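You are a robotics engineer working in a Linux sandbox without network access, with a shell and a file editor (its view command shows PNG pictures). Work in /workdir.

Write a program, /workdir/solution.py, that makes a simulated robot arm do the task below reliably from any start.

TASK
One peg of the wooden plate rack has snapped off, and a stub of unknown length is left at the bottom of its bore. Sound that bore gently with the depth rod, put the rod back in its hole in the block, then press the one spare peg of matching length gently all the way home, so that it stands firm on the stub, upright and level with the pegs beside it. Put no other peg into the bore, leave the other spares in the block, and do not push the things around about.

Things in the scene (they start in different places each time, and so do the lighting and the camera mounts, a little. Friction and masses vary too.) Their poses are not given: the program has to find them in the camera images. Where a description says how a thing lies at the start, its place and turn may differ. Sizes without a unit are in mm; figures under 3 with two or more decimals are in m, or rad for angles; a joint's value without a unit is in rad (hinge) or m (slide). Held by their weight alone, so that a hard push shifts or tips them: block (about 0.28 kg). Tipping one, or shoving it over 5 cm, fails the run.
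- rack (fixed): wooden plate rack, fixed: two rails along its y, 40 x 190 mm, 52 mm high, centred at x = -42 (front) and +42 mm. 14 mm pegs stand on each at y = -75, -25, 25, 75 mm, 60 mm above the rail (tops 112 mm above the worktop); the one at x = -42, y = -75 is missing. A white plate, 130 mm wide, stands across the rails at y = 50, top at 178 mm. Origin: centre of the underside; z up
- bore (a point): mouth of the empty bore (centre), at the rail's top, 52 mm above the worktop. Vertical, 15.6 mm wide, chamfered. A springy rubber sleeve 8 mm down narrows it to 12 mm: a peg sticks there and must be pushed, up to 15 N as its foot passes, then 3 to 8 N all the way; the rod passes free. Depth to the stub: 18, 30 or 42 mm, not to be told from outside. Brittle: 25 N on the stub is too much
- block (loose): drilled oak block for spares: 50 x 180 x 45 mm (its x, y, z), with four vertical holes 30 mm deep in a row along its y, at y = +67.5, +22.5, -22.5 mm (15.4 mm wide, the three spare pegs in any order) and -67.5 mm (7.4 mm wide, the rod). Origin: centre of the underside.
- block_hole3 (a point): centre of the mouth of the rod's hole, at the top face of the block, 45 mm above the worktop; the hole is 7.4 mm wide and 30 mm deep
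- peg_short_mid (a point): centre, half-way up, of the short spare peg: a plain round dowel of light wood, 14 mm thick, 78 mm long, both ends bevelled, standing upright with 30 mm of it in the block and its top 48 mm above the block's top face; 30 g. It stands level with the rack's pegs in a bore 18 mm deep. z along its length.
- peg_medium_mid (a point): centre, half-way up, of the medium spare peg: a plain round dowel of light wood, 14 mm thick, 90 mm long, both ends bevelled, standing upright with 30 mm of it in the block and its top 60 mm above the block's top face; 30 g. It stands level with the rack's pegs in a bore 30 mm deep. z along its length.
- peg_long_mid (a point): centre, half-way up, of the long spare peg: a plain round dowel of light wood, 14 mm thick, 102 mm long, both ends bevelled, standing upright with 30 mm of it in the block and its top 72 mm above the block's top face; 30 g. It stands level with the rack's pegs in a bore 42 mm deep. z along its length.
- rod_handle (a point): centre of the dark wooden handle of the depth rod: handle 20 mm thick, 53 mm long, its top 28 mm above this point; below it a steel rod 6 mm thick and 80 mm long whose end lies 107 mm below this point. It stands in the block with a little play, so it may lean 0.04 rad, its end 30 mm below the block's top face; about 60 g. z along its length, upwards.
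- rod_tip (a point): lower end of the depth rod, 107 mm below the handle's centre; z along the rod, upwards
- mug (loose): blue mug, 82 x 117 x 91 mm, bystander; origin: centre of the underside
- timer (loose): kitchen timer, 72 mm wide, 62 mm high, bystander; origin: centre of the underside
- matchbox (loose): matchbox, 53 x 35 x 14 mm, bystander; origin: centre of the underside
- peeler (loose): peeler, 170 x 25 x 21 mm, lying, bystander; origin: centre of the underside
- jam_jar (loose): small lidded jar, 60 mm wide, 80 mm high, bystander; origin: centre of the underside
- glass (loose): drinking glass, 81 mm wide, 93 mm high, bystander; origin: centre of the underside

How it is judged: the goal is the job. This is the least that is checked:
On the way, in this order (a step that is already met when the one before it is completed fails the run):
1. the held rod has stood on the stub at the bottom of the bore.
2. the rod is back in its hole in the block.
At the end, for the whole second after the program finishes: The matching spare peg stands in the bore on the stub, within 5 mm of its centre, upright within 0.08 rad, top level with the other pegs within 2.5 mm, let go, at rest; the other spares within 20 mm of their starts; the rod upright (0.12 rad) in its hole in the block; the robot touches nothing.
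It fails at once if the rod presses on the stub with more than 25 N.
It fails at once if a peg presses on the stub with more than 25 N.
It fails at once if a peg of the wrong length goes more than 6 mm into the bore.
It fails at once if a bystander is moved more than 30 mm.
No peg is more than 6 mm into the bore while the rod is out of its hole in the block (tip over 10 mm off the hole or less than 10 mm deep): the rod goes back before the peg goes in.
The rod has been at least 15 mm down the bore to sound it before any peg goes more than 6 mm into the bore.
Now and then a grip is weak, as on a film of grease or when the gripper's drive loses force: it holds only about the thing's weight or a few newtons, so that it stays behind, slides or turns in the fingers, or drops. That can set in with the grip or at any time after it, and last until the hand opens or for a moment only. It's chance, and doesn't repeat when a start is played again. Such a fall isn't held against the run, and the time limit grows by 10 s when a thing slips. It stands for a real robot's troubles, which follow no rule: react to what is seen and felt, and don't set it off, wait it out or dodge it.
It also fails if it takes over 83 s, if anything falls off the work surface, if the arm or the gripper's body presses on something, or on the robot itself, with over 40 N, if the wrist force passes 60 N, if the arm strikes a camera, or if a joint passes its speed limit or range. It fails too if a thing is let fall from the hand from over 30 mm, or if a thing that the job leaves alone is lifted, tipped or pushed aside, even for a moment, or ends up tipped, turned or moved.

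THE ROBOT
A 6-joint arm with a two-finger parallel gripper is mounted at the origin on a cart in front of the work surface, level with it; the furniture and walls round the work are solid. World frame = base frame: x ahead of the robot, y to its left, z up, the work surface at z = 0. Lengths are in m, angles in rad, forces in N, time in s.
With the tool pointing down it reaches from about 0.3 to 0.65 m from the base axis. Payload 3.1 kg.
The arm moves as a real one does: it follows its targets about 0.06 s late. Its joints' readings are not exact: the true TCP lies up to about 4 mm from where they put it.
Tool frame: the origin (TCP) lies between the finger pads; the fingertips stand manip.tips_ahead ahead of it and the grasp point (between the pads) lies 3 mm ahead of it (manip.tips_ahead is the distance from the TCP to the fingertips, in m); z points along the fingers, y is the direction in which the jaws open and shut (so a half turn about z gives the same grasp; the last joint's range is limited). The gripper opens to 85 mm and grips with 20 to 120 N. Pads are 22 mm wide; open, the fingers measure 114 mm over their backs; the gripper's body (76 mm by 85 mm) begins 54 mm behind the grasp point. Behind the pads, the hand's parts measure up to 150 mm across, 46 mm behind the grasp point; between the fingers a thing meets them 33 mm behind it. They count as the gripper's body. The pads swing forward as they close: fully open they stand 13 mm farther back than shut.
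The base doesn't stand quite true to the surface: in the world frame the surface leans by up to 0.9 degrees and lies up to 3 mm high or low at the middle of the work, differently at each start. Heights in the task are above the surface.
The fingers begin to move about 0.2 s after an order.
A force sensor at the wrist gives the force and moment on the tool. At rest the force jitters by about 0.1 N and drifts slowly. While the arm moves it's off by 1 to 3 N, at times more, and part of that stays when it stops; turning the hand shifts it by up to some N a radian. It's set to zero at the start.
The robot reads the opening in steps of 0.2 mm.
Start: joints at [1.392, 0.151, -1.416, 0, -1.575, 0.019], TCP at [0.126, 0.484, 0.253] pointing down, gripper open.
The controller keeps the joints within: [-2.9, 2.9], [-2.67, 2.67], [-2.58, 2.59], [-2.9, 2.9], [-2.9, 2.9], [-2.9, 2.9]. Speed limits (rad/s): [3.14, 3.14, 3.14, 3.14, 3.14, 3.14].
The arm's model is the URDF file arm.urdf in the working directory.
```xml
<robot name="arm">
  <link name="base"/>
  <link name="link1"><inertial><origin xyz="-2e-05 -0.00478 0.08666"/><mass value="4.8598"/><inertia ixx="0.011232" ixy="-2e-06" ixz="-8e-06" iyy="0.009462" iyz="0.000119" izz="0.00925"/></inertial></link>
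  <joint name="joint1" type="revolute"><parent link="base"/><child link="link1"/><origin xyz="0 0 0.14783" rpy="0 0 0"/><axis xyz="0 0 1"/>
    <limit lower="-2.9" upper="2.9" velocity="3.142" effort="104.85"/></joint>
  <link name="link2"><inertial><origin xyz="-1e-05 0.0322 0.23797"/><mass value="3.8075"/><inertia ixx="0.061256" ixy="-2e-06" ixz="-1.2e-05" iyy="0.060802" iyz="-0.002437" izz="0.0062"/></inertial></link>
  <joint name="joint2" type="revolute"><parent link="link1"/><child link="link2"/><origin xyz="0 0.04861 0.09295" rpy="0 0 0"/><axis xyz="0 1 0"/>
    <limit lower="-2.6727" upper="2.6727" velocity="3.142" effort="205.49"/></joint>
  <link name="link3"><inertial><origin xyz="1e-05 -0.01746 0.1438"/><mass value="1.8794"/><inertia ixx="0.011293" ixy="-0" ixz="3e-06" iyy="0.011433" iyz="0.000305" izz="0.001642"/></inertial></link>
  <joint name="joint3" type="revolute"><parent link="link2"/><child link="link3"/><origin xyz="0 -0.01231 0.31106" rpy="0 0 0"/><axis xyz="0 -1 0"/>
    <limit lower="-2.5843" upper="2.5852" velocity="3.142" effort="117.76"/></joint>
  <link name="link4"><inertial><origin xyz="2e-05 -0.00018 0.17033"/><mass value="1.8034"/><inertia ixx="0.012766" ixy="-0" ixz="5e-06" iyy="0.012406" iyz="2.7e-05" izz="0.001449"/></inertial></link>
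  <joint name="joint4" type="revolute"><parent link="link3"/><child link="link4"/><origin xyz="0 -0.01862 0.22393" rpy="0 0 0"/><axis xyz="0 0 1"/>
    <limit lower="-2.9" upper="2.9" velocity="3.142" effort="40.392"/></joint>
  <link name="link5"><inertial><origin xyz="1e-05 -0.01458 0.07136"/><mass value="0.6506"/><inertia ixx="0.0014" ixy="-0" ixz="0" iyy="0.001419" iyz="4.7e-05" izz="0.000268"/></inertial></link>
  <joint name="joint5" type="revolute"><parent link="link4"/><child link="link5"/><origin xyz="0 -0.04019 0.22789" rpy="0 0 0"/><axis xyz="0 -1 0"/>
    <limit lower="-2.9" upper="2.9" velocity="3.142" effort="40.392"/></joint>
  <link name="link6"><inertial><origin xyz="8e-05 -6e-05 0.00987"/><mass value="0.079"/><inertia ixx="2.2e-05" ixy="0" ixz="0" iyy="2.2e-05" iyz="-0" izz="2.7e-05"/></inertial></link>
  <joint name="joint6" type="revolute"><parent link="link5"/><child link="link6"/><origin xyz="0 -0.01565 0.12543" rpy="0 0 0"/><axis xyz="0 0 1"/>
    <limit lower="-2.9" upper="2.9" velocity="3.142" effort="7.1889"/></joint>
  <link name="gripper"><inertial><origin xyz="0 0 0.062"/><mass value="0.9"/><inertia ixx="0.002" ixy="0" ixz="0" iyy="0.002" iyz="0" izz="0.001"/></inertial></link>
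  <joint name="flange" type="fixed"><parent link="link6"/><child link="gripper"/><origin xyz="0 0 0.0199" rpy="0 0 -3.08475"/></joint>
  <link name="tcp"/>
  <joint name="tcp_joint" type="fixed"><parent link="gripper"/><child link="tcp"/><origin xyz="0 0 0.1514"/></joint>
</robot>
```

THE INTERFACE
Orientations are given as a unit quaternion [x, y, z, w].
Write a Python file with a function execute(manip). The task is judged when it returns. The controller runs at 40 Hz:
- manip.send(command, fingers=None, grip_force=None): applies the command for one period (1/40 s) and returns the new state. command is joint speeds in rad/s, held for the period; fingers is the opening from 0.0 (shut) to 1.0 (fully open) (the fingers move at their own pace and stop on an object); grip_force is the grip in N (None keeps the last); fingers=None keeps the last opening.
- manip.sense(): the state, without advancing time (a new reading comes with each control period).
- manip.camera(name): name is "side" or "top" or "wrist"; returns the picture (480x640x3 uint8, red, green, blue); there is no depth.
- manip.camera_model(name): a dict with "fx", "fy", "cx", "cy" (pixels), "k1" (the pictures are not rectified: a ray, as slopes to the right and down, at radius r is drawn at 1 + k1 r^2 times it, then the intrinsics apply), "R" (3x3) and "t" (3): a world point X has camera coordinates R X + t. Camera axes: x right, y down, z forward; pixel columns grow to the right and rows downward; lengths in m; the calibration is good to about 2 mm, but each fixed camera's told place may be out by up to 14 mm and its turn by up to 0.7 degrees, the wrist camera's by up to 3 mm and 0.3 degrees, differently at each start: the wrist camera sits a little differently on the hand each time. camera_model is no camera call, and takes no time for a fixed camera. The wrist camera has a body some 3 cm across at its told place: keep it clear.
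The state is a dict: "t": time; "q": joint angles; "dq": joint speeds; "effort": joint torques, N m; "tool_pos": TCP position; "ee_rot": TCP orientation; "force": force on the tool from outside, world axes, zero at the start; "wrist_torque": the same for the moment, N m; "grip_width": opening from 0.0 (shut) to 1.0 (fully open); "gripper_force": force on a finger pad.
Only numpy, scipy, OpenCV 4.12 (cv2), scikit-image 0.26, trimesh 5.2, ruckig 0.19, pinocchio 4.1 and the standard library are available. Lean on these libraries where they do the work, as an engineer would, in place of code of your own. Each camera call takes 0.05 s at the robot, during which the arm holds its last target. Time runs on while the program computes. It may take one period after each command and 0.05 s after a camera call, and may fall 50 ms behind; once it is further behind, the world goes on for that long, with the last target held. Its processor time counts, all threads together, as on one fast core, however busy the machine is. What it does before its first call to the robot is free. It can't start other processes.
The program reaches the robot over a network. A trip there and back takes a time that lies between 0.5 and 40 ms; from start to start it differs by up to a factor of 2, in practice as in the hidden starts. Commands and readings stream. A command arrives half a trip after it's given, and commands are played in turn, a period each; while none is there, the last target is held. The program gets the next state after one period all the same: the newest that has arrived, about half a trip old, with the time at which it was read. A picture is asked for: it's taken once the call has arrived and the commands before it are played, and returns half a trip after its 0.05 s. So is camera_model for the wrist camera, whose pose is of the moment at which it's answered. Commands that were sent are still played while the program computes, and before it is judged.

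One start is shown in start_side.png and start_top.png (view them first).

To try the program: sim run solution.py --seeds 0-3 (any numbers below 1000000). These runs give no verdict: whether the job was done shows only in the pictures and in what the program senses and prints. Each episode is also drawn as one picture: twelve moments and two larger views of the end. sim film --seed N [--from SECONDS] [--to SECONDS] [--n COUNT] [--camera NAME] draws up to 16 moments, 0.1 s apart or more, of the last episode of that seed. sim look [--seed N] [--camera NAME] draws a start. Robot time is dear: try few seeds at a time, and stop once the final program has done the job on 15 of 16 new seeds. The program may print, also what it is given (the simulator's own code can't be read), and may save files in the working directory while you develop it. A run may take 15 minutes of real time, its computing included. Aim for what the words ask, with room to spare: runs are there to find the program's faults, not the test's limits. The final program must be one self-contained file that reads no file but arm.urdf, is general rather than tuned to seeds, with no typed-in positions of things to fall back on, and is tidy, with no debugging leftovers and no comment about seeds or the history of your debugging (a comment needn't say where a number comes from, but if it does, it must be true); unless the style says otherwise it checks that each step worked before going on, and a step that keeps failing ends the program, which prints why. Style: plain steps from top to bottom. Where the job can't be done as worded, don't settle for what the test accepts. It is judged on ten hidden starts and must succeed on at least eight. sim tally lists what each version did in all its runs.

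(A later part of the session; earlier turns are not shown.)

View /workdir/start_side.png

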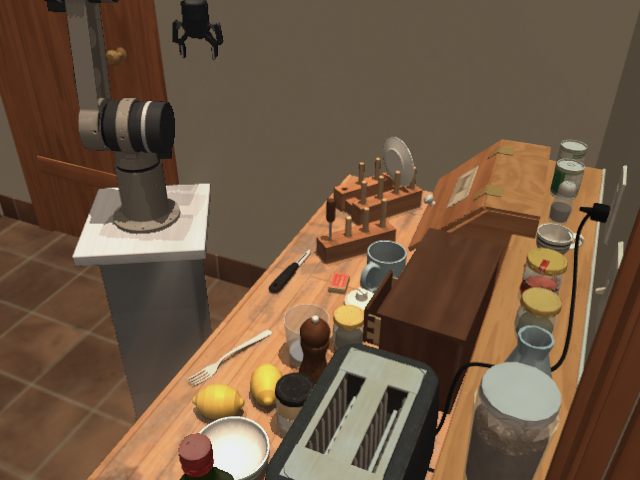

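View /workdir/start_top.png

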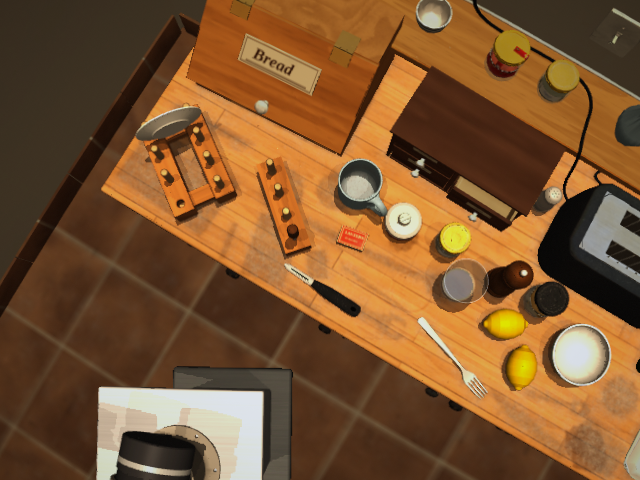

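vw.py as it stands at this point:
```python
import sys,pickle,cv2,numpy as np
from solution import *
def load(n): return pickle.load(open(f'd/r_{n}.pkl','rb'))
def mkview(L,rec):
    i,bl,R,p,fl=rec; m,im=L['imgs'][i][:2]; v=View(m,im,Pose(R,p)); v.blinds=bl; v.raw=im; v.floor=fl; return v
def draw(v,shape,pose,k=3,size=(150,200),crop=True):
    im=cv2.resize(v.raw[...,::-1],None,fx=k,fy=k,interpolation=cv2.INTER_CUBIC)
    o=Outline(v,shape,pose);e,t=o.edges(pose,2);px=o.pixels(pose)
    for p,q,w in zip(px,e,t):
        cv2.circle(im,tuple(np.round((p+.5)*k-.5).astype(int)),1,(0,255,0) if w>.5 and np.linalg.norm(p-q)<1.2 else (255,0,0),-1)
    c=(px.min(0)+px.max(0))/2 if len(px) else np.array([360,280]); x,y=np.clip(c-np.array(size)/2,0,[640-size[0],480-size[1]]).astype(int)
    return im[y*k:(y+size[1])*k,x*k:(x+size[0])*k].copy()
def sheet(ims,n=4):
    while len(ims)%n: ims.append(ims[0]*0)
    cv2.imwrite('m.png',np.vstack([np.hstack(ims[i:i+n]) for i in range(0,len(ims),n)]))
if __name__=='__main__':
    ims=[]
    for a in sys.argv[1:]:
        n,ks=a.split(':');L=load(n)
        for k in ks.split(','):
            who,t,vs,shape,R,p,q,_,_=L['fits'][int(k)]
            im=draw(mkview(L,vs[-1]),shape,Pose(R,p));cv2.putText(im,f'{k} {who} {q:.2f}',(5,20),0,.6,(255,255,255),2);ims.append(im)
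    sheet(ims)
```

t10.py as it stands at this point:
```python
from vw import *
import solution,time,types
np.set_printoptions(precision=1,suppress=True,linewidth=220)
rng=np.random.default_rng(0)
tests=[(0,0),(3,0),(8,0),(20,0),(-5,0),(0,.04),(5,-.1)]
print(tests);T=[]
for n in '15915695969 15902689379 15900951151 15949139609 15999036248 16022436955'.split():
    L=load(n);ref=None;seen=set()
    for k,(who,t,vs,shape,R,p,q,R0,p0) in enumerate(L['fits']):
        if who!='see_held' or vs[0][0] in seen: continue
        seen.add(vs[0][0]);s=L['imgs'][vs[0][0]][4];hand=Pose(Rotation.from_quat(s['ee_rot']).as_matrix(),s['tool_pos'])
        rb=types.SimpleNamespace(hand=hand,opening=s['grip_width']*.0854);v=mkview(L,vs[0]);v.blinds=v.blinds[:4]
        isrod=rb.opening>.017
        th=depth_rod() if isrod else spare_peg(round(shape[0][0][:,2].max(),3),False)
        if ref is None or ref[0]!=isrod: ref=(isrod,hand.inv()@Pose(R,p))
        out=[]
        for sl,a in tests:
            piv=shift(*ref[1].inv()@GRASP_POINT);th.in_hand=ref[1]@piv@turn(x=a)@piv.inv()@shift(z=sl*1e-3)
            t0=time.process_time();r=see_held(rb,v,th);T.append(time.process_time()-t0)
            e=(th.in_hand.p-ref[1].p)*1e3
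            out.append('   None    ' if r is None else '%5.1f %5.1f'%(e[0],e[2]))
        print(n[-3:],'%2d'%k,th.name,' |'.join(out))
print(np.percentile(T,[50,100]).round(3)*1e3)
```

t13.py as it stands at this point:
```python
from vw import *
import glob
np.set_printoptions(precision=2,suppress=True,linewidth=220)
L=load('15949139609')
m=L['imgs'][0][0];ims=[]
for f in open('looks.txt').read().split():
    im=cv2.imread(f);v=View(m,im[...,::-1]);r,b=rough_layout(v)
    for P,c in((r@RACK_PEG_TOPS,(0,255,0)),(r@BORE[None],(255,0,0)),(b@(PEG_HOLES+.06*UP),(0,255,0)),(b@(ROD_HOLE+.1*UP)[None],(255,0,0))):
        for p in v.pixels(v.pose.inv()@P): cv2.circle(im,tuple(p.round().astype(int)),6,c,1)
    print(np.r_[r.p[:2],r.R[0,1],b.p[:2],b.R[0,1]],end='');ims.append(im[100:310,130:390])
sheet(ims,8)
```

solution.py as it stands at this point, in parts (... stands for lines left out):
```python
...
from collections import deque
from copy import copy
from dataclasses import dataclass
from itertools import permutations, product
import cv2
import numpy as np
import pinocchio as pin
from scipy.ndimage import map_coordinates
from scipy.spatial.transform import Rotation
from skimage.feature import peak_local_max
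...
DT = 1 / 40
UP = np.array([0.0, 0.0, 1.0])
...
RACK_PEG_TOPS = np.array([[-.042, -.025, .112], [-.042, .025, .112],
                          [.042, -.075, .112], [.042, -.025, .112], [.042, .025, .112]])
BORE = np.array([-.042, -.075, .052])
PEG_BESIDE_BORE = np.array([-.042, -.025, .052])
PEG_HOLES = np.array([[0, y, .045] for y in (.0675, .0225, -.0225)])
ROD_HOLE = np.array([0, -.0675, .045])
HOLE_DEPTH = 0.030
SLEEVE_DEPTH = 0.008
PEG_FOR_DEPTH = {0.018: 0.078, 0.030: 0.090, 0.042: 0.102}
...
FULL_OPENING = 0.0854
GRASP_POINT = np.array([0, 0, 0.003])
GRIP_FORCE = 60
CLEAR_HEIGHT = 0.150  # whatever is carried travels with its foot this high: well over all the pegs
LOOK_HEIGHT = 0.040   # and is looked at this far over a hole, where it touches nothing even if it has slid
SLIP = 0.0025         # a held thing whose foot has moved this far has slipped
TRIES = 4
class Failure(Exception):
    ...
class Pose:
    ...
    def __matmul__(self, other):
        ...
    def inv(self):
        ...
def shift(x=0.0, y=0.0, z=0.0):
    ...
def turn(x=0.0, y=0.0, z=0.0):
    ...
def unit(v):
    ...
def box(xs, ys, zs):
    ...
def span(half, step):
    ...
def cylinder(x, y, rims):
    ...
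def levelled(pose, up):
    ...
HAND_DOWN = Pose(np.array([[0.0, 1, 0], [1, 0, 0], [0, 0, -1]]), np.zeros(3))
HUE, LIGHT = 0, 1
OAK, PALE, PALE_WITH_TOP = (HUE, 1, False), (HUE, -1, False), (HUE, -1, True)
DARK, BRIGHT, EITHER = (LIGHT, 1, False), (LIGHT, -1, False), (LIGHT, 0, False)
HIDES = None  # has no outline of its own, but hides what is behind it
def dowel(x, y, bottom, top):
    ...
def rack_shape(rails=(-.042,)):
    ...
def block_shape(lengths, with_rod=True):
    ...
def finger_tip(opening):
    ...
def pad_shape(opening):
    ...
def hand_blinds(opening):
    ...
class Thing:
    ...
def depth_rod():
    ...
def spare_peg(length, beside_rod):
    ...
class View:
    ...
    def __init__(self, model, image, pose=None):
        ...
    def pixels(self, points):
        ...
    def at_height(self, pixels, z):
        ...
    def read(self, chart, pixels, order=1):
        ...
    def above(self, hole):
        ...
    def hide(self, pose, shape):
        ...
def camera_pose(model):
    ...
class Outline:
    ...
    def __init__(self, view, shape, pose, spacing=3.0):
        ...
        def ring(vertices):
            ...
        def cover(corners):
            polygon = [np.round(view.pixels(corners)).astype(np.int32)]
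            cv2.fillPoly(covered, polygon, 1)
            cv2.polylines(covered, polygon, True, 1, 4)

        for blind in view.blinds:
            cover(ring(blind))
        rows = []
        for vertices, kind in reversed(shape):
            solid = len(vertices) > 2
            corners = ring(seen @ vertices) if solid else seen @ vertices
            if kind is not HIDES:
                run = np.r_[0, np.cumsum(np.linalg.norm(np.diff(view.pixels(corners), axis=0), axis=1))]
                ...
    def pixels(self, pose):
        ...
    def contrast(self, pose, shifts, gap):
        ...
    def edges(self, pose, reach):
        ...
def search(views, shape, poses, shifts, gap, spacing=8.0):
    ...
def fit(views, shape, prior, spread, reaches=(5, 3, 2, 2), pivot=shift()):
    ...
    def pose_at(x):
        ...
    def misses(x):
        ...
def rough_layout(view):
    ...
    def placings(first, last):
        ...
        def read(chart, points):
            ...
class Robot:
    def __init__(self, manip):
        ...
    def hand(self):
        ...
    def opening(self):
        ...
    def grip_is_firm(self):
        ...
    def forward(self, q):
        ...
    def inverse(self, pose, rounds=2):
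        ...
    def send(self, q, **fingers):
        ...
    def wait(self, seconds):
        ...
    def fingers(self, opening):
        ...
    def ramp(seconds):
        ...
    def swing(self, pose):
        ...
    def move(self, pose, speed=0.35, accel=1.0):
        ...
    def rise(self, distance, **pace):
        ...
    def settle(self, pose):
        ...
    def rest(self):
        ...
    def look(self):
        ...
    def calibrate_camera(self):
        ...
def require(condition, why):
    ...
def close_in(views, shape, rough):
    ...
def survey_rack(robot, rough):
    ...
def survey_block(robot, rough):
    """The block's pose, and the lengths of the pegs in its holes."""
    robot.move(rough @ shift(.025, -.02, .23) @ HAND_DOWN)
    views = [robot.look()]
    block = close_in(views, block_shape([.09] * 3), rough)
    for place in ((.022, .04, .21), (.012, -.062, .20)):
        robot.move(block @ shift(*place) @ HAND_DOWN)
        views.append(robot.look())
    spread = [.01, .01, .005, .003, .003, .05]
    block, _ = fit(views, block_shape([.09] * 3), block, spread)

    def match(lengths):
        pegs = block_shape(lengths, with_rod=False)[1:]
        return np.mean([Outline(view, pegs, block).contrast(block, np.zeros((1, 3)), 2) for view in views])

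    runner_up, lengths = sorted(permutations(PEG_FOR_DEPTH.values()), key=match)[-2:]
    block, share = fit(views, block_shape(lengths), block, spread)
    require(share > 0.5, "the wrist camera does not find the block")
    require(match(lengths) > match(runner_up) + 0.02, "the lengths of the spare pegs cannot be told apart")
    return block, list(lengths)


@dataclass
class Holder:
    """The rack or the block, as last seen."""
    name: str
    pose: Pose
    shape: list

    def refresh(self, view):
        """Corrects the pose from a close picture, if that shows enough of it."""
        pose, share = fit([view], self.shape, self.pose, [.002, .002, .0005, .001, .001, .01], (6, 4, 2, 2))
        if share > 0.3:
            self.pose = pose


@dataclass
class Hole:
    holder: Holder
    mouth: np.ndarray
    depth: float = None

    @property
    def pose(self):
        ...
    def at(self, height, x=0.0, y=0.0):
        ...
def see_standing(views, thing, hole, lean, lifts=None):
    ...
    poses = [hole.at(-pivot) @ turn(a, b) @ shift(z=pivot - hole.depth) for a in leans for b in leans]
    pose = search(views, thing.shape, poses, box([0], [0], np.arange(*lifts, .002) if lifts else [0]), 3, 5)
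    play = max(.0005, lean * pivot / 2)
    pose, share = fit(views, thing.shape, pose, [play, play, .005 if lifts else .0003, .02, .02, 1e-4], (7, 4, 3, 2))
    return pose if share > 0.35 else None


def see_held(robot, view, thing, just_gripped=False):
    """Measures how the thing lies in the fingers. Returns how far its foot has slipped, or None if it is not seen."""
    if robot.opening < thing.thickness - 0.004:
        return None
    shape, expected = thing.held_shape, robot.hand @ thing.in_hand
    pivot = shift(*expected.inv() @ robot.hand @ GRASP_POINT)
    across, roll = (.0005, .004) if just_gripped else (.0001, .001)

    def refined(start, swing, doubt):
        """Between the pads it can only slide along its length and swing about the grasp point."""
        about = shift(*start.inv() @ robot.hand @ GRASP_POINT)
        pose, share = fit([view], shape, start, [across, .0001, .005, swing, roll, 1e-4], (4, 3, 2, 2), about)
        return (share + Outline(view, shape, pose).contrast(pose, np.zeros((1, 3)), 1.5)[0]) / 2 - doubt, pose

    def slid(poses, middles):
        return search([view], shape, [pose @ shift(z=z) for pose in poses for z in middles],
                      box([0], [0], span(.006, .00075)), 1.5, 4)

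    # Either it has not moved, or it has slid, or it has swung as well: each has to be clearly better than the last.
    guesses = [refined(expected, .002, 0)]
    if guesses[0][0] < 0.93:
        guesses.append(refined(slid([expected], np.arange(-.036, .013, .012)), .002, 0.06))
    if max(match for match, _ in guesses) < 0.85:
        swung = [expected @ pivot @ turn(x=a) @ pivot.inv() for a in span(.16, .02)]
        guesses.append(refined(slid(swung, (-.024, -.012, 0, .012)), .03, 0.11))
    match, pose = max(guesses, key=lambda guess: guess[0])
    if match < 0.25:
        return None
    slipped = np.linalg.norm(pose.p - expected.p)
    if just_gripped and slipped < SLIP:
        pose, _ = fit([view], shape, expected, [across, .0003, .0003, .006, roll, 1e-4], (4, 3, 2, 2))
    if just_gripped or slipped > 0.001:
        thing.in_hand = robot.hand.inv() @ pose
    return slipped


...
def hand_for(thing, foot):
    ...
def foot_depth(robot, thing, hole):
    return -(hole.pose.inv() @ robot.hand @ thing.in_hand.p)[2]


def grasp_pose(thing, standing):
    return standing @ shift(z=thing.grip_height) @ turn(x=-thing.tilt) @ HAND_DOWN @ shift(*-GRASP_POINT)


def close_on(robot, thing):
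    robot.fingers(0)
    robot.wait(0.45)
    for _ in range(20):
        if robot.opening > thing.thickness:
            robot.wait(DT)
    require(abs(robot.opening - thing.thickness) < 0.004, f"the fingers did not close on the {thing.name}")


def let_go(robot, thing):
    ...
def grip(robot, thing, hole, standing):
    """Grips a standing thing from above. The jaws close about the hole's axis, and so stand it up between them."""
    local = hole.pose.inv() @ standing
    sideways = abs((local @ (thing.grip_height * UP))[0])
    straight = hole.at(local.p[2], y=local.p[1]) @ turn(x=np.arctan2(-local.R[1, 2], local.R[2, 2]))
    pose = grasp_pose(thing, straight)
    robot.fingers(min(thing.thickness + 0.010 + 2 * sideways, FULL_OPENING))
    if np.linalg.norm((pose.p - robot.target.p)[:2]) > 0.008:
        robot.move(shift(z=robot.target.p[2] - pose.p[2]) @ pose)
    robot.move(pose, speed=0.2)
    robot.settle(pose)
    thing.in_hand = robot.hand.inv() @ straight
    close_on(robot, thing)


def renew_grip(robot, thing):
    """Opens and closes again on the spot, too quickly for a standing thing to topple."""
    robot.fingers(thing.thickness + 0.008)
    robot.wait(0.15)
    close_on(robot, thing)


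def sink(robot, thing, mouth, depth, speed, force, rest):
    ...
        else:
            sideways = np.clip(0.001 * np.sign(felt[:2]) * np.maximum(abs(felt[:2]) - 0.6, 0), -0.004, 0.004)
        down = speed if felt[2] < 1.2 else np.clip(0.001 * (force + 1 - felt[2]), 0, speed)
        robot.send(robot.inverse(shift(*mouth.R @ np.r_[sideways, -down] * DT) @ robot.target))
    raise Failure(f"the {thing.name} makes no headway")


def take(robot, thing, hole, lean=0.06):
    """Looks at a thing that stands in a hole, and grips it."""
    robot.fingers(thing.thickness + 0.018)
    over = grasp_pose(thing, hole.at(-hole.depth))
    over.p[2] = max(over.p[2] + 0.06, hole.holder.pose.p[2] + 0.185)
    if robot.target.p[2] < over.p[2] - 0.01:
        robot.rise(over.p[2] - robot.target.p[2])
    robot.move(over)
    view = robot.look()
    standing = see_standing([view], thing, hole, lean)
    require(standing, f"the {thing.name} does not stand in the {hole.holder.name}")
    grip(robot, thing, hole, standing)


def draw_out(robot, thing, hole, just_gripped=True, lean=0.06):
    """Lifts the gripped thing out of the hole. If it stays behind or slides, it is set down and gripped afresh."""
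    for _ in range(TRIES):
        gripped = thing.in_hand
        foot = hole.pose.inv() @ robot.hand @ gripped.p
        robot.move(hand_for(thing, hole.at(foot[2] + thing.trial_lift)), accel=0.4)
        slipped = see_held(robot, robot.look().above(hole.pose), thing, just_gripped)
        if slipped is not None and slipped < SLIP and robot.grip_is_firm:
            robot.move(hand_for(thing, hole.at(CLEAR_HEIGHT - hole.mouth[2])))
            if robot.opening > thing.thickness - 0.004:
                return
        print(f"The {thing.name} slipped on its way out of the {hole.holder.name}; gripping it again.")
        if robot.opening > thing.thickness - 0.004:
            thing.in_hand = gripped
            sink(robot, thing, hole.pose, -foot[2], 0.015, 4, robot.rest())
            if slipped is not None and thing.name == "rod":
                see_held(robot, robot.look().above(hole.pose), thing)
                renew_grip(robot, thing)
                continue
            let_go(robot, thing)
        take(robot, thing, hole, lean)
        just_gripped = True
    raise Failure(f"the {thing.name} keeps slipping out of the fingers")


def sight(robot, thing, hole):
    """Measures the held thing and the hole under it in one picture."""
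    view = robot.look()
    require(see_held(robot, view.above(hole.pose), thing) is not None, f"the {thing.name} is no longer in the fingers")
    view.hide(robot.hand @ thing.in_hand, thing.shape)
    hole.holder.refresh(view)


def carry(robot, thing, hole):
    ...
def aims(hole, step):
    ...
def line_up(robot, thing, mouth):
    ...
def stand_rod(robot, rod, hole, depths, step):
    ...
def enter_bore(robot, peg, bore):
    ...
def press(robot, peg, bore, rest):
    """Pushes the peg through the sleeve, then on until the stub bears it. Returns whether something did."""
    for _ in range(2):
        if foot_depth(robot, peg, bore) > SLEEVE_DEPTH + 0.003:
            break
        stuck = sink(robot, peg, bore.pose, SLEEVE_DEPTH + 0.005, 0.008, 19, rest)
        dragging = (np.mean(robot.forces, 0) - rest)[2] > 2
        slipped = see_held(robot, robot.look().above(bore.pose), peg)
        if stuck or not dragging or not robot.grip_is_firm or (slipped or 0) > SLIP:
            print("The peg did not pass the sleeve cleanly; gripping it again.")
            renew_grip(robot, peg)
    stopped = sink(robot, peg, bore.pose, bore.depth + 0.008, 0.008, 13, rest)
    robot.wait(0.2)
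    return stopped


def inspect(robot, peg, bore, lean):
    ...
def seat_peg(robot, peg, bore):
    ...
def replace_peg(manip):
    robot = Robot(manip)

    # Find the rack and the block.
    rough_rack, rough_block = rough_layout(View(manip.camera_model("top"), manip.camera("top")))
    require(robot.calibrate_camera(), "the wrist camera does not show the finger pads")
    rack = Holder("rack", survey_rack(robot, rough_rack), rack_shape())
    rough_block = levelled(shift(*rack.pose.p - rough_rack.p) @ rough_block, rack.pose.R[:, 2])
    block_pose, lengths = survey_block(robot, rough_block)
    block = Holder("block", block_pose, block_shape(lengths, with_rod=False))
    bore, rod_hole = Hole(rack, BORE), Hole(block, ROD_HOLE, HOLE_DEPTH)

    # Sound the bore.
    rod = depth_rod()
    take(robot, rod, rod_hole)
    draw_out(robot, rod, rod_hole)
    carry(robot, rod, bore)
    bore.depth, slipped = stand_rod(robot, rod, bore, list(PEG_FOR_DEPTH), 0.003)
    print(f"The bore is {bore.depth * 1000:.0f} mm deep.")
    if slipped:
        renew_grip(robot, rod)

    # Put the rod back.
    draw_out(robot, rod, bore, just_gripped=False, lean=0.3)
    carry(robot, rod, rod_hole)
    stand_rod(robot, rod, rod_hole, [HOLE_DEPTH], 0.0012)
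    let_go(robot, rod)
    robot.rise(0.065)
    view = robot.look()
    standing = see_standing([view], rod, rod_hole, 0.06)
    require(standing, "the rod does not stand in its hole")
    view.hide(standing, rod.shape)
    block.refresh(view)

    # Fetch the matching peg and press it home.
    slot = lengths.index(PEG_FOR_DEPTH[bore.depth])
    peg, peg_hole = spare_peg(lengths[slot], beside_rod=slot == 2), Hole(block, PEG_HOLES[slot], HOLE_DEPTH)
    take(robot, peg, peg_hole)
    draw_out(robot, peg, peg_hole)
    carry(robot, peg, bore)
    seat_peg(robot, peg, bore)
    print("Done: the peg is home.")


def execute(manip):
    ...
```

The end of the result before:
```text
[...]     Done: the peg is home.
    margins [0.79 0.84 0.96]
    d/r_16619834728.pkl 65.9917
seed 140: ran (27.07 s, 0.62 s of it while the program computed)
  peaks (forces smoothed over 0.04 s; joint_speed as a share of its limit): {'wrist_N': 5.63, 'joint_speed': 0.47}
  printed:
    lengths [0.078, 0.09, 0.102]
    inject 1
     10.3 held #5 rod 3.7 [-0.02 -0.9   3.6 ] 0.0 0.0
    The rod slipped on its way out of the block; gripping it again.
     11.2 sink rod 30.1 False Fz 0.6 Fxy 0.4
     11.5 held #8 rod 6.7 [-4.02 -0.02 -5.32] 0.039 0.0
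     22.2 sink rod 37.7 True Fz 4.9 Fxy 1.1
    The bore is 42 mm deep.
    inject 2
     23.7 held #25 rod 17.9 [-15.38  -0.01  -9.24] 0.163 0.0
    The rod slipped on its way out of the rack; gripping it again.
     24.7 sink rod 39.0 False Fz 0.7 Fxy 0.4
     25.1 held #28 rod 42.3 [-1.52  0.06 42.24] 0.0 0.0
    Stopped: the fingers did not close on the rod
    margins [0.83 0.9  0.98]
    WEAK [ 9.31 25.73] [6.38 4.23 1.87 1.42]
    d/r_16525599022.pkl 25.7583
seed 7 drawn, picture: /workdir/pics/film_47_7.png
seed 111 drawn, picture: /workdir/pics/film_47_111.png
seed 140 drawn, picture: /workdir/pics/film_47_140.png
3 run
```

```bash
cd /workdir; python - <<'E'
from vw import *
L=load('16525599022')
for k,f in enumerate(L['fits']): print(k,f[0],round(f[1],1),round(f[6],2),end=' | ')
E
python vw.py 16525599022:4,5,6,8,9,11,14,18,21,23,25,26
```

View /workdir/m.png

```text
0 calibrate_camera 0 0.98 | 1 survey_rack 3.2 0.85 | 2 survey_block 6.6 0.89 | 3 survey_block 6.6 0.95 | 4 see_standing 7.3 0.69 | 5 refined 10.3 0.9 | 6 refined 11.5 0.29 | 7 refined 11.5 0.58 | 8 refined 11.5 0.85 | 9 refined 13.1 0.87 | 10 refined 13.1 0.87 | 11 see_held 13.1 0.86 | 12 refined 16.0 0.75 | 13 refined 16.0 0.75 | 14 refined 16.0 0.83 | 15 refresh 16.0 0.82 | 16 refined 17.0 0.68 | 17 refined 17.0 0.68 | 18 refined 17.0 0.76 | 19 refresh 17.0 0.81 | 20 refined 22.5 0.61 | 21 refined 22.5 0.61 | 22 refined 22.5 0.64 | 23 refined 23.7 0.01 | 24 refined 23.7 0.03 | 25 refined 23.7 0.3 | 26 refined 25.1 0.03 | 27 refined 25.1 0.36 | 28 refined 25.1 0.22 |
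```

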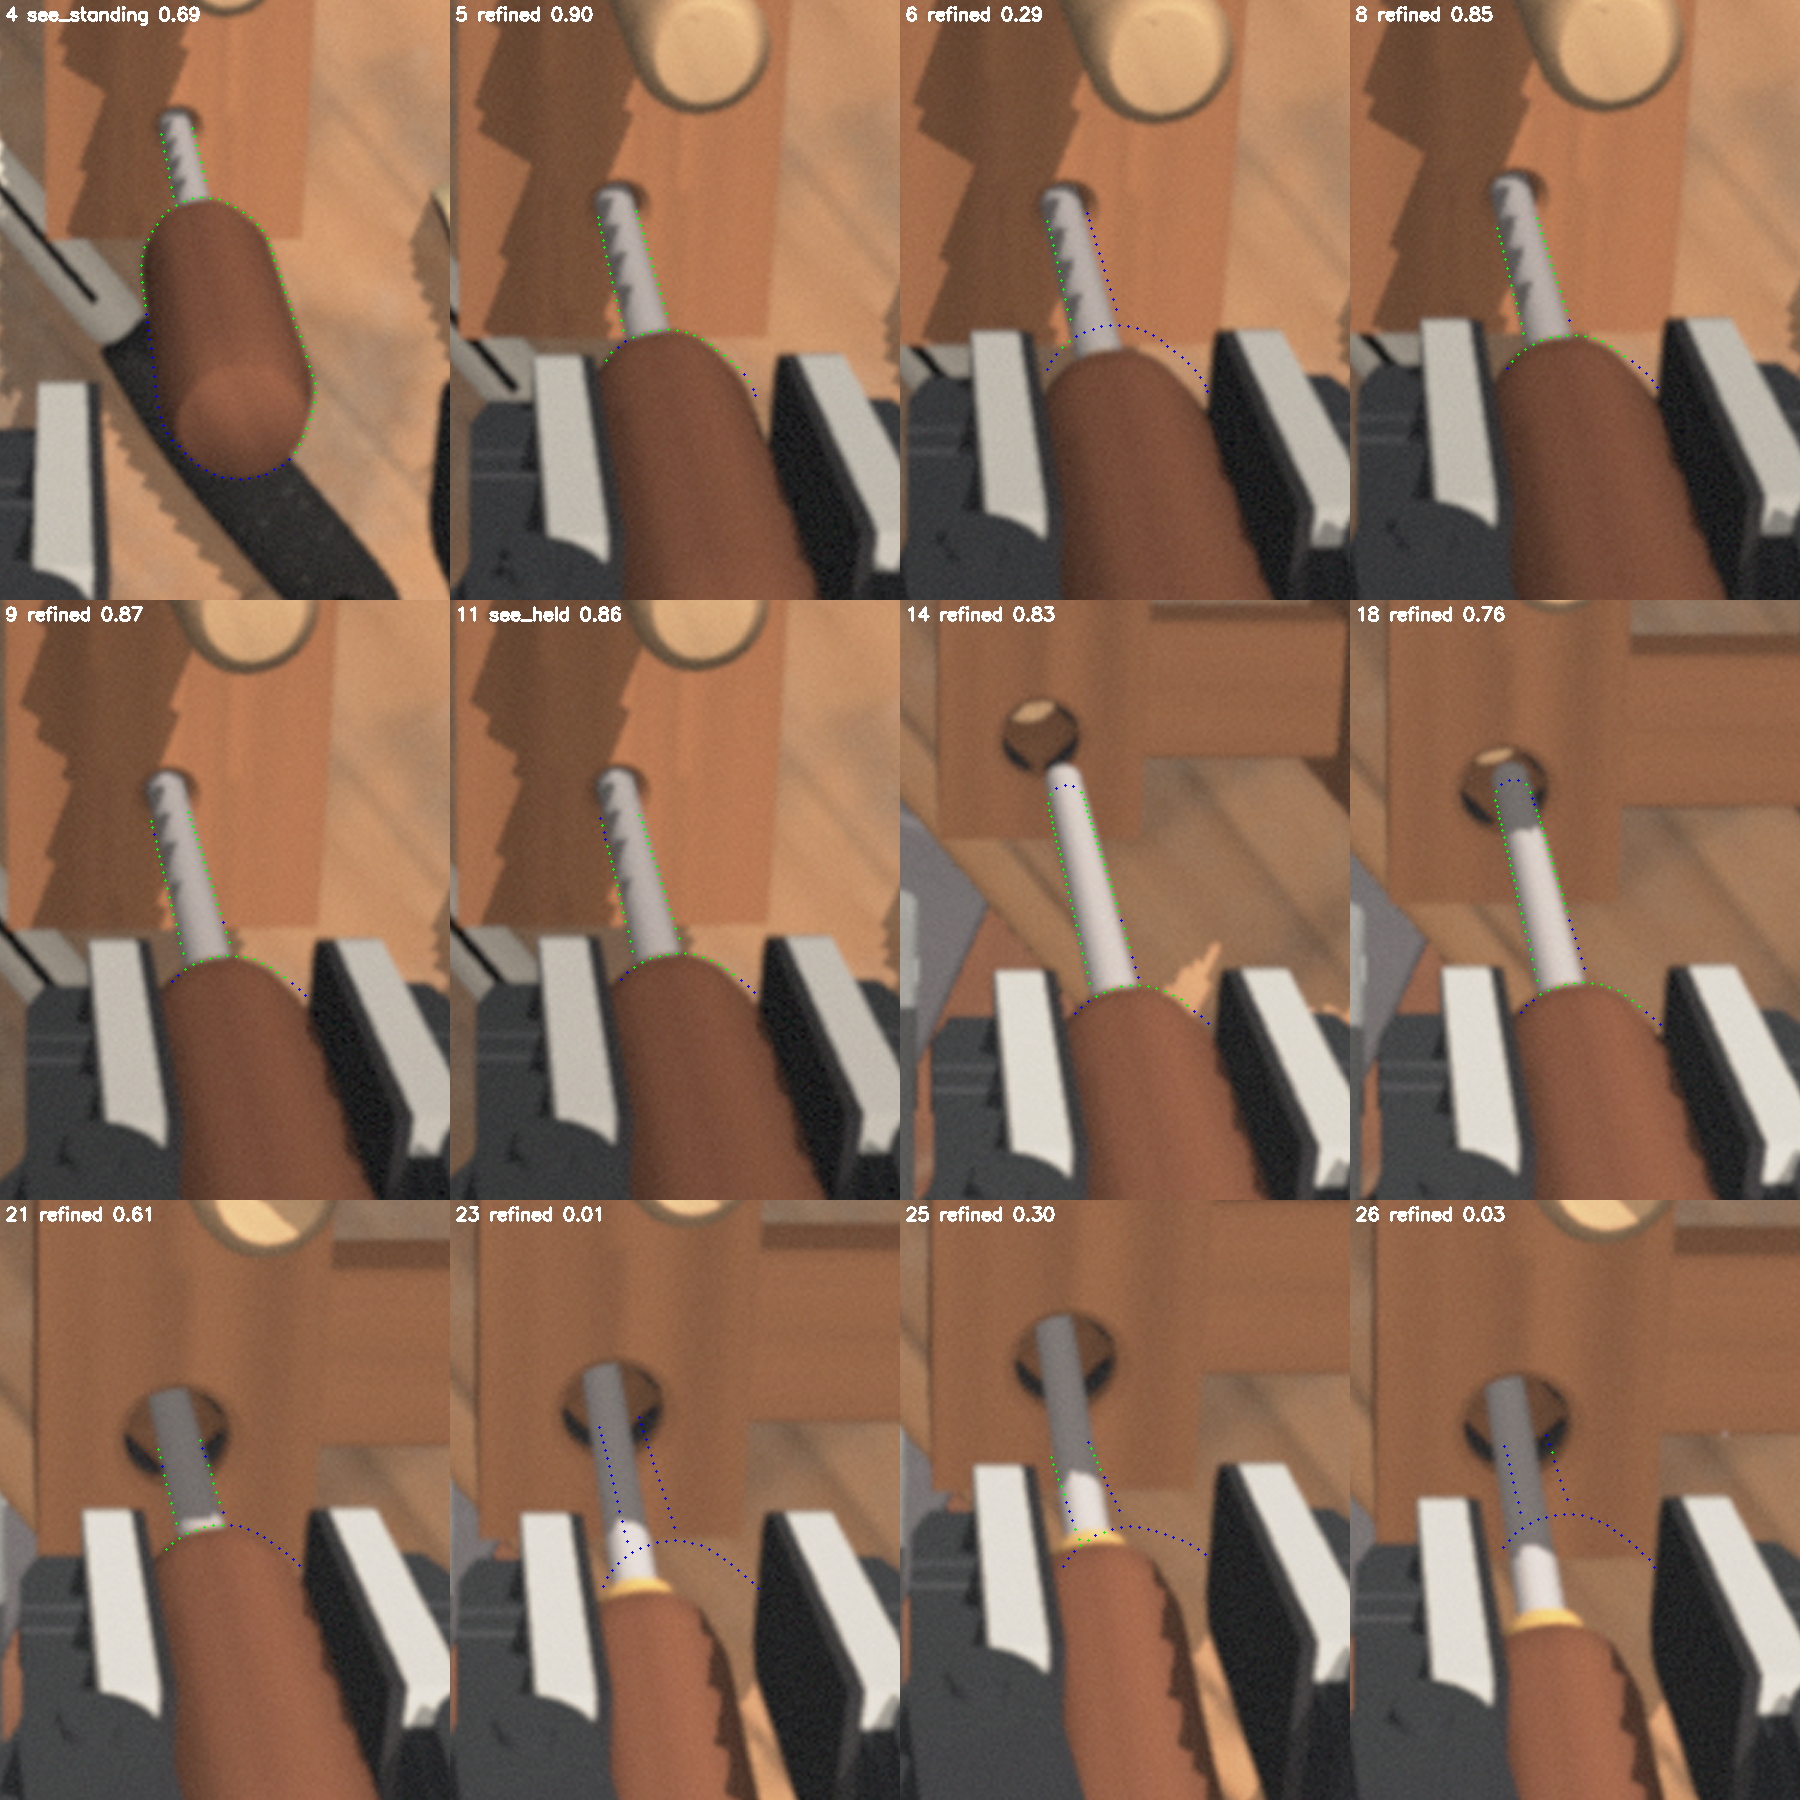

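```bash
cd /workdir; python - <<'E'
s=open('solution.py').read()
def rep(a,b):
    global s
    assert s.count(a)==1,a
    s=s.replace(a,b)
rep('''                run = np.r_[0, np.cumsum(np.linalg.norm(np.diff(view.pixels(corners), axis=0), axis=1))]''','''                # Short sides are counted as longer ones, so that a small round end gets its share of points.
                run = np.r_[0, np.cumsum(np.maximum(np.linalg.norm(np.diff(view.pixels(corners), axis=0), axis=1), 3))]''')
rep('''    def refined(start, swing, doubt):
        """Between the pads it can only slide along its length and swing about the grasp point."""''','''    def refined(start, doubt, swing=.002, creep=.0001):''')
rep("[across, .0001, .005, swing, roll, 1e-4]","[across, creep, .005, swing, roll, 1e-4]")
rep("    # Either it has not moved, or it has slid, or it has swung as well: each has to be clearly better than the last.\n","    # It has stayed put, or slid along its length, or swung between the pads as well.\n    # Each of these guesses has to match clearly better than the one before.\n")
rep("refined(expected, .002, 0)","refined(expected, 0)")
rep(".012)), .002, 0.06))",".012)), 0.06))")
rep(".012)), .03, 0.11))",".012)), 0.11, swing=.03, creep=.001))")
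rep('''    depth: float = None
''','''    depth: float = None
    loose: bool = False  # too wide to keep the rod upright
''')
rep("Hole(rack, BORE), Hole","Hole(rack, BORE, loose=True), Hole")
rep('''def close_on(robot, thing):
''','''def holds(robot, thing):
    return abs(robot.opening - thing.thickness) < 0.004


def close_on(robot, thing):
''')
rep('''            robot.wait(DT)
    require(abs(robot.opening - thing.thickness) < 0.004, f"the fingers did not close on the {thing.name}")''','''            robot.wait(DT)
    return holds(robot, thing)''')
rep('''    thing.in_hand = robot.hand.inv() @ straight
    close_on(robot, thing)''','''    thing.in_hand = robot.hand.inv() @ straight
    require(close_on(robot, thing), f"the fingers did not close on the {thing.name}")''')
rep('''    robot.wait(0.15)
    close_on(robot, thing)''','''    robot.wait(0.15)
    return close_on(robot, thing)''')
rep("def take(robot, thing, hole, lean=0.06):","def take(robot, thing, hole):")
rep('''    view = robot.look()
    standing = see_standing([view], thing, hole, lean)''','''    standing = see_standing([robot.look()], thing, hole, 0.33 if hole.loose else 0.06)''')
rep("just_gripped=True, lean=0.06):","just_gripped=True):")
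rep('''            if robot.opening > thing.thickness - 0.004:
                return''','''            if holds(robot, thing):
                return''')
rep('''        if robot.opening > thing.thickness - 0.004:
            thing.in_hand = gripped''','''        if holds(robot, thing):
            thing.in_hand = gripped''')
rep('''            if slipped is not None and thing.name == "rod":
                see_held(robot, robot.look().above(hole.pose), thing)
                renew_grip(robot, thing)
                continue
            let_go(robot, thing)
        take(robot, thing, hole, lean)''','''            if hole.loose and see_held(robot, robot.look().above(hole.pose), thing) is not None:
                if renew_grip(robot, thing):
                    continue
        let_go(robot, thing)
        take(robot, thing, hole)''')
rep("    if robot.opening < thing.thickness - 0.004:\n        return None","    if not holds(robot, thing):\n        return None")
rep("just_gripped=False, lean=0.3)","just_gripped=False)")
rep('''            renew_grip(robot, peg)''','''            require(renew_grip(robot, peg), "the peg is no longer in the fingers")''')
h='''def holds(robot, thing):
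    return abs(robot.opening - thing.thickness) < 0.004


'''
s=s.replace(h,'').replace("def see_held(",h+"def see_held(")
open('solution.py','w').write(s)
E
python t10.py | awk 'NR==1 || /peg/ || NR%4==0 || /^\[/'; python t13.py >/dev/null; (cat solution.py tail.py inject.py; echo "FAULTS=(1,2)") > dev.py; sim run dev.py --seeds 140,103
```

```text
[(0, 0), (3, 0), (8, 0), (20, 0), (-5, 0), (0, 0.04), (5, -0.1)]
969  8 rod   0.0   0.0 | -0.1  -0.0 | -0.1  -0.3 | -0.8  -0.3 | -0.9  -0.3 | -0.9  -0.3 | -0.9  -0.3
969 14 rod   0.0   0.0 | -0.1  -0.0 | -0.1  -0.0 | -0.1  -0.0 | -0.1  -0.0 | -0.9  -0.3 | -0.9  -0.3
969 20 peg   0.0   0.0 | -0.1  -0.0 | -0.1  -0.0 | -0.1  -0.0 | -0.1  -0.0 | -0.4   0.0 | -0.4   0.0
969 21 peg   0.0   0.0 | -0.1   0.0 | -0.1   0.0 | -0.1   0.0 |  1.2   4.8 |  1.1   5.5 | -0.3   0.0
969 23 peg   0.0   0.0 | -0.0  -0.0 | -0.0  -0.0 | -0.0  -0.0 | -0.0  -0.0 | -2.6  -9.1 | -0.1  -0.0
379 10 rod   0.0   0.0 |  0.0  -0.1 |  0.0  -0.1 |  0.0  -0.1 |  0.0  -0.1 |  0.3  -0.0 |  0.3   0.0
379 16 rod   0.0   0.0 |  0.0  -0.3 |  0.0  -0.3 |  0.0  -0.3 | -0.0  -0.2 |  4.2  -1.9 | -0.2  -0.4
379 20 peg   0.0   0.0 |  0.0   0.1 |  0.0   0.1 |  0.0   0.1 |  0.0   0.1 |  0.1   0.2 |  0.1   0.2
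379 21 peg   0.0   0.0 |  0.0   0.3 |  0.0   0.3 |  0.0   0.3 | -0.0   0.3 | -0.0   0.4 | -0.0   0.4
379 23 peg   0.0   0.0 | -0.0   0.1 |  0.0 -10.3 |  0.0 -10.3 | -0.0   0.1 |  2.4  -0.1 | -1.1  -0.2
151  5 rod   0.0   0.0 | -0.0   0.0 | -0.0   0.0 | -0.0   0.1 | -0.0   0.1 |  0.1   0.2 |  0.1   0.2
151 11 rod   0.0   0.0 |  0.0  -0.1 |  0.0  -0.1 | -0.0  -0.1 | -0.0  -0.1 |  0.3  -0.0 |  0.3   0.0
151 20 peg   0.0   0.0 | -0.0   0.2 | -0.0   0.2 | -0.0   0.2 | -0.0   0.2 | -0.2   0.2 | -0.2   0.3
151 21 peg   0.0   0.0 | -0.0   0.1 | -0.0   0.1 | -0.0   0.1 | -0.0   0.1 | -0.1   0.2 | -0.1   0.2
151 23 peg   0.0   0.0 | -0.0   0.1 | -0.0   0.1 | -0.0   0.1 | -0.0   0.1 |  0.1   0.3 | -0.2  -0.2
609  6 rod   0.1   4.2 |  0.1   1.1 |  0.1   4.2 |  0.1   4.2 |  0.0   5.0 |  0.7   3.6 |  0.7   3.6
609 12 rod   0.1   4.2 |  0.1   1.9 |  0.1   4.2 |  0.1   4.2 |  0.0   5.0 |  0.1   3.2 |  0.1   3.3
609 20 peg   0.0   0.0 | -0.0   0.0 | -0.0   0.0 | -0.0   0.0 | -0.0   0.1 | -0.1  -0.1 | -0.1  -0.0
609 22 peg   0.0   0.0 |  0.1  -0.3 |  0.1  -0.2 |  0.1  -0.2 |  0.1  -0.1 |  0.5  -0.2 |  0.5  -0.2
609 23 peg   0.0   0.0 | -0.0  -0.4 | -0.0  -0.3 | -0.0  -0.3 | -0.0  -0.3 | -0.1  -0.2 | -0.1  -0.2
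609 25 peg   0.0   0.0 |  0.0  -0.4 |  0.0  -4.6 |  0.0  -4.6 |  0.0  -0.4 | -0.0  -0.5 | -0.1  -0.5
248  6 rod   0.0   0.0 | -0.0  -0.1 | -0.0  -2.7 | -0.9  -0.4 | -0.9  -0.4 | -0.9  -0.4 | -0.9  -0.4
248 12 rod   0.0   0.0 | -0.1  -0.1 | -0.0  -0.1 | -0.1  -0.1 | -0.0   0.1 | -0.6  -0.4 | -0.6  -0.4
248 20 peg   0.0   0.0 | -0.1   0.1 | -0.1   0.1 | -0.1   0.1 | -0.1   0.1 | -0.4  -0.2 | -0.4  -0.1
248 21 peg   0.0   0.0 | -0.7  -0.1 | -0.7  -0.0 | -0.7  -0.0 | -0.7  -0.1 | -0.7  -0.1 | -0.7  -0.0
248 23 peg   0.0   0.0 |  0.0   0.1 |  4.0   1.0 |  4.0   1.0 |  0.0   0.1 |  0.6   0.5 |  0.1   0.2
955  8 rod   0.0   0.0 | -0.0  -0.1 | -1.3  -0.6 | -1.3  -0.6 | -0.1  -0.0 | -1.3  -0.6 | -1.3  -0.6
955 14 rod   0.0   0.0 | -0.1  -0.1 | -0.1  -0.1 | -0.1  -0.1 | -0.1  -0.1 | -1.4  -0.3 | -1.4  -0.3
955 20 peg  -1.2   0.1 | -1.2   0.1 | -1.2   0.1 | -1.2   0.1 | -1.2   0.1 | -1.2   0.1 | -1.2   0.1
955 21 peg  -1.3   0.1 | -0.7  -2.9 | -1.3   0.1 | -1.3   0.1 | -1.3   0.1 | -1.3   0.1 | -1.3   0.1
955 24 peg   0.0   0.0 | -0.7  -2.9 |  0.0   0.0 |  0.0   0.0 |  0.0   0.0 |  0.1   0.1 | -3.0 -11.4
[ 90. 195.]
seed 140: ran (61.22 s, 1.03 s of it while the program computed)
  peaks (forces smoothed over 0.04 s; joint_speed as a share of its limit): {'wrist_N': 13.59, 'joint_speed': 0.47}
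  printed:
    lengths [0.078, 0.09, 0.102]
    inject 1
     10.6 held #5 rod 3.3 [-0.02 -0.89  3.15] 0.0 0.0
    The rod slipped on its way out of the block; gripping it again.
     11.5 sink rod 30.2 False Fz 0.2 Fxy 0.4
     25.2 sink rod 41.8 True Fz 3.9 Fxy 0.5
    The bore is 42 mm deep.
    inject 2
     26.7 held #20 rod 11.6 [-4.    0.   10.89] 0.034 0.0
    The rod slipped on its way out of the rack; gripping it again.
     27.7 sink rod 43.3 False Fz 0.4 Fxy 0.9
     28.1 held #23 rod 3.3 [-0.07 -0.1  -3.32] 0.0 0.0
     37.8 sink rod 29.4 True Fz 3.8 Fxy 0.5
     46.4 held #42 peg 1.8 [-1.83  0.09  0.2 ] 0.024 58.392007137299515
     49.1 sink peg 5.1 False Fz 0.3 Fxy 0.6
     50.1 sink peg 13.1 False Fz 7.5 Fxy 1.6
     50.5 held #45 peg 12.0 [ -2.7    0.09 -11.74] -0.0 58.94206072342058
    The peg did not pass the sleeve cleanly; gripping it again.
     52.6 sink peg 13.1 False Fz 7.2 Fxy 0.7
     53.0 held #47 peg 9.8 [-2.23 -0.03 -9.51] 0.0 58.96860994398594
    The peg did not pass the sleeve cleanly; gripping it again.
     56.3 sink peg 21.7 True Fz 13.5 Fxy 1.1
    The peg stands +1.1 mm against its neighbour and leans 0.003 rad.
    Done: the peg is home.
    margins [0.83 0.91 0.99]
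    d/r_16854830501.pkl 59.6917
seed 103: ran (77.88 s, 1.38 s of it while the program computed)
  peaks (forces smoothed over 0.04 s; joint_speed as a share of its limit): {'wrist_N': 13.25, 'joint_speed': 0.48}
  printed:
    lengths [0.078, 0.09, 0.102]
    inject 1
     10.5 held #7 rod 2.3 [ 0.14 -0.89  0.13] 0.006 0.0
    The rod slipped on its way out of the block; gripping it again.
     11.5 sink rod 30.8 False Fz 0.4 Fxy 0.4
     15.4 held #9 rod 7.3 [ 0.02 -0.05  7.25] -0.0 1.7030786969041856
    The rod slipped on its way out of the block; gripping it again.
     16.4 sink rod 30.5 False Fz 0.7 Fxy 0.7
     20.3 held #11 rod 3.3 [-0.01 -0.03 -3.35] -0.0 58.48157656069816
    The rod slipped on its way out of the block; gripping it again.
     21.3 sink rod 30.4 True Fz 4.9 Fxy 1.2
     25.2 held #14 rod 1.2 [0.13 0.2  0.06] 0.004 58.47992700029863
     28.4 held #17 rod 1.2 [-1.08  0.12 -0.4 ] 0.015 58.54037943317962
     34.7 sink rod 41.7 True Fz 5.2 Fxy 0.8
    The bore is 42 mm deep.
    inject 2
     36.1 held #24 rod 12.5 [-10.41  -0.01  -6.99] 0.1 0.0
    The rod slipped on its way out of the rack; gripping it again.
     37.2 sink rod 42.8 False Fz 0.6 Fxy 0.6
     37.5 held #27 rod 38.5 [-0.75 -0.1  38.47] 0.0 0.0
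     51.9 sink rod 30.0 True Fz 5.0 Fxy 1.4
     57.5 held #42 peg None [0. 0. 0.] 0.0 0.717948641104158
    The peg slipped on its way out of the block; gripping it again.
     61.9 held #47 peg 1.2 [-0.31 -0.1  -0.07] -0.001 58.39122764649801
     64.8 held #50 peg 1.6 [-0.84  0.06  1.37] 0.016 58.397409055614844
     67.4 sink peg 5.0 False Fz 0.5 Fxy 0.5
     68.5 sink peg 13.0 False Fz 7.1 Fxy 1.6
     72.9 sink peg 42.8 True Fz 13.3 Fxy 1.9
    The peg stands +0.4 mm against its neighbour and leans 0.003 rad.
    Done: the peg is home.
    margins [0.79 0.88 0.96]
    WEAK [14.79 57.12] [4.38 2.06 1.29 1.2  1.13 1.47 1.66 1.7  1.7  1.71]
    d/r_16957597606.pkl 76.3083
seed 103 drawn, picture: /workdir/pics/film_49_103.png
seed 140 drawn, picture: /workdir/pics/film_49_140.png
2 run
```

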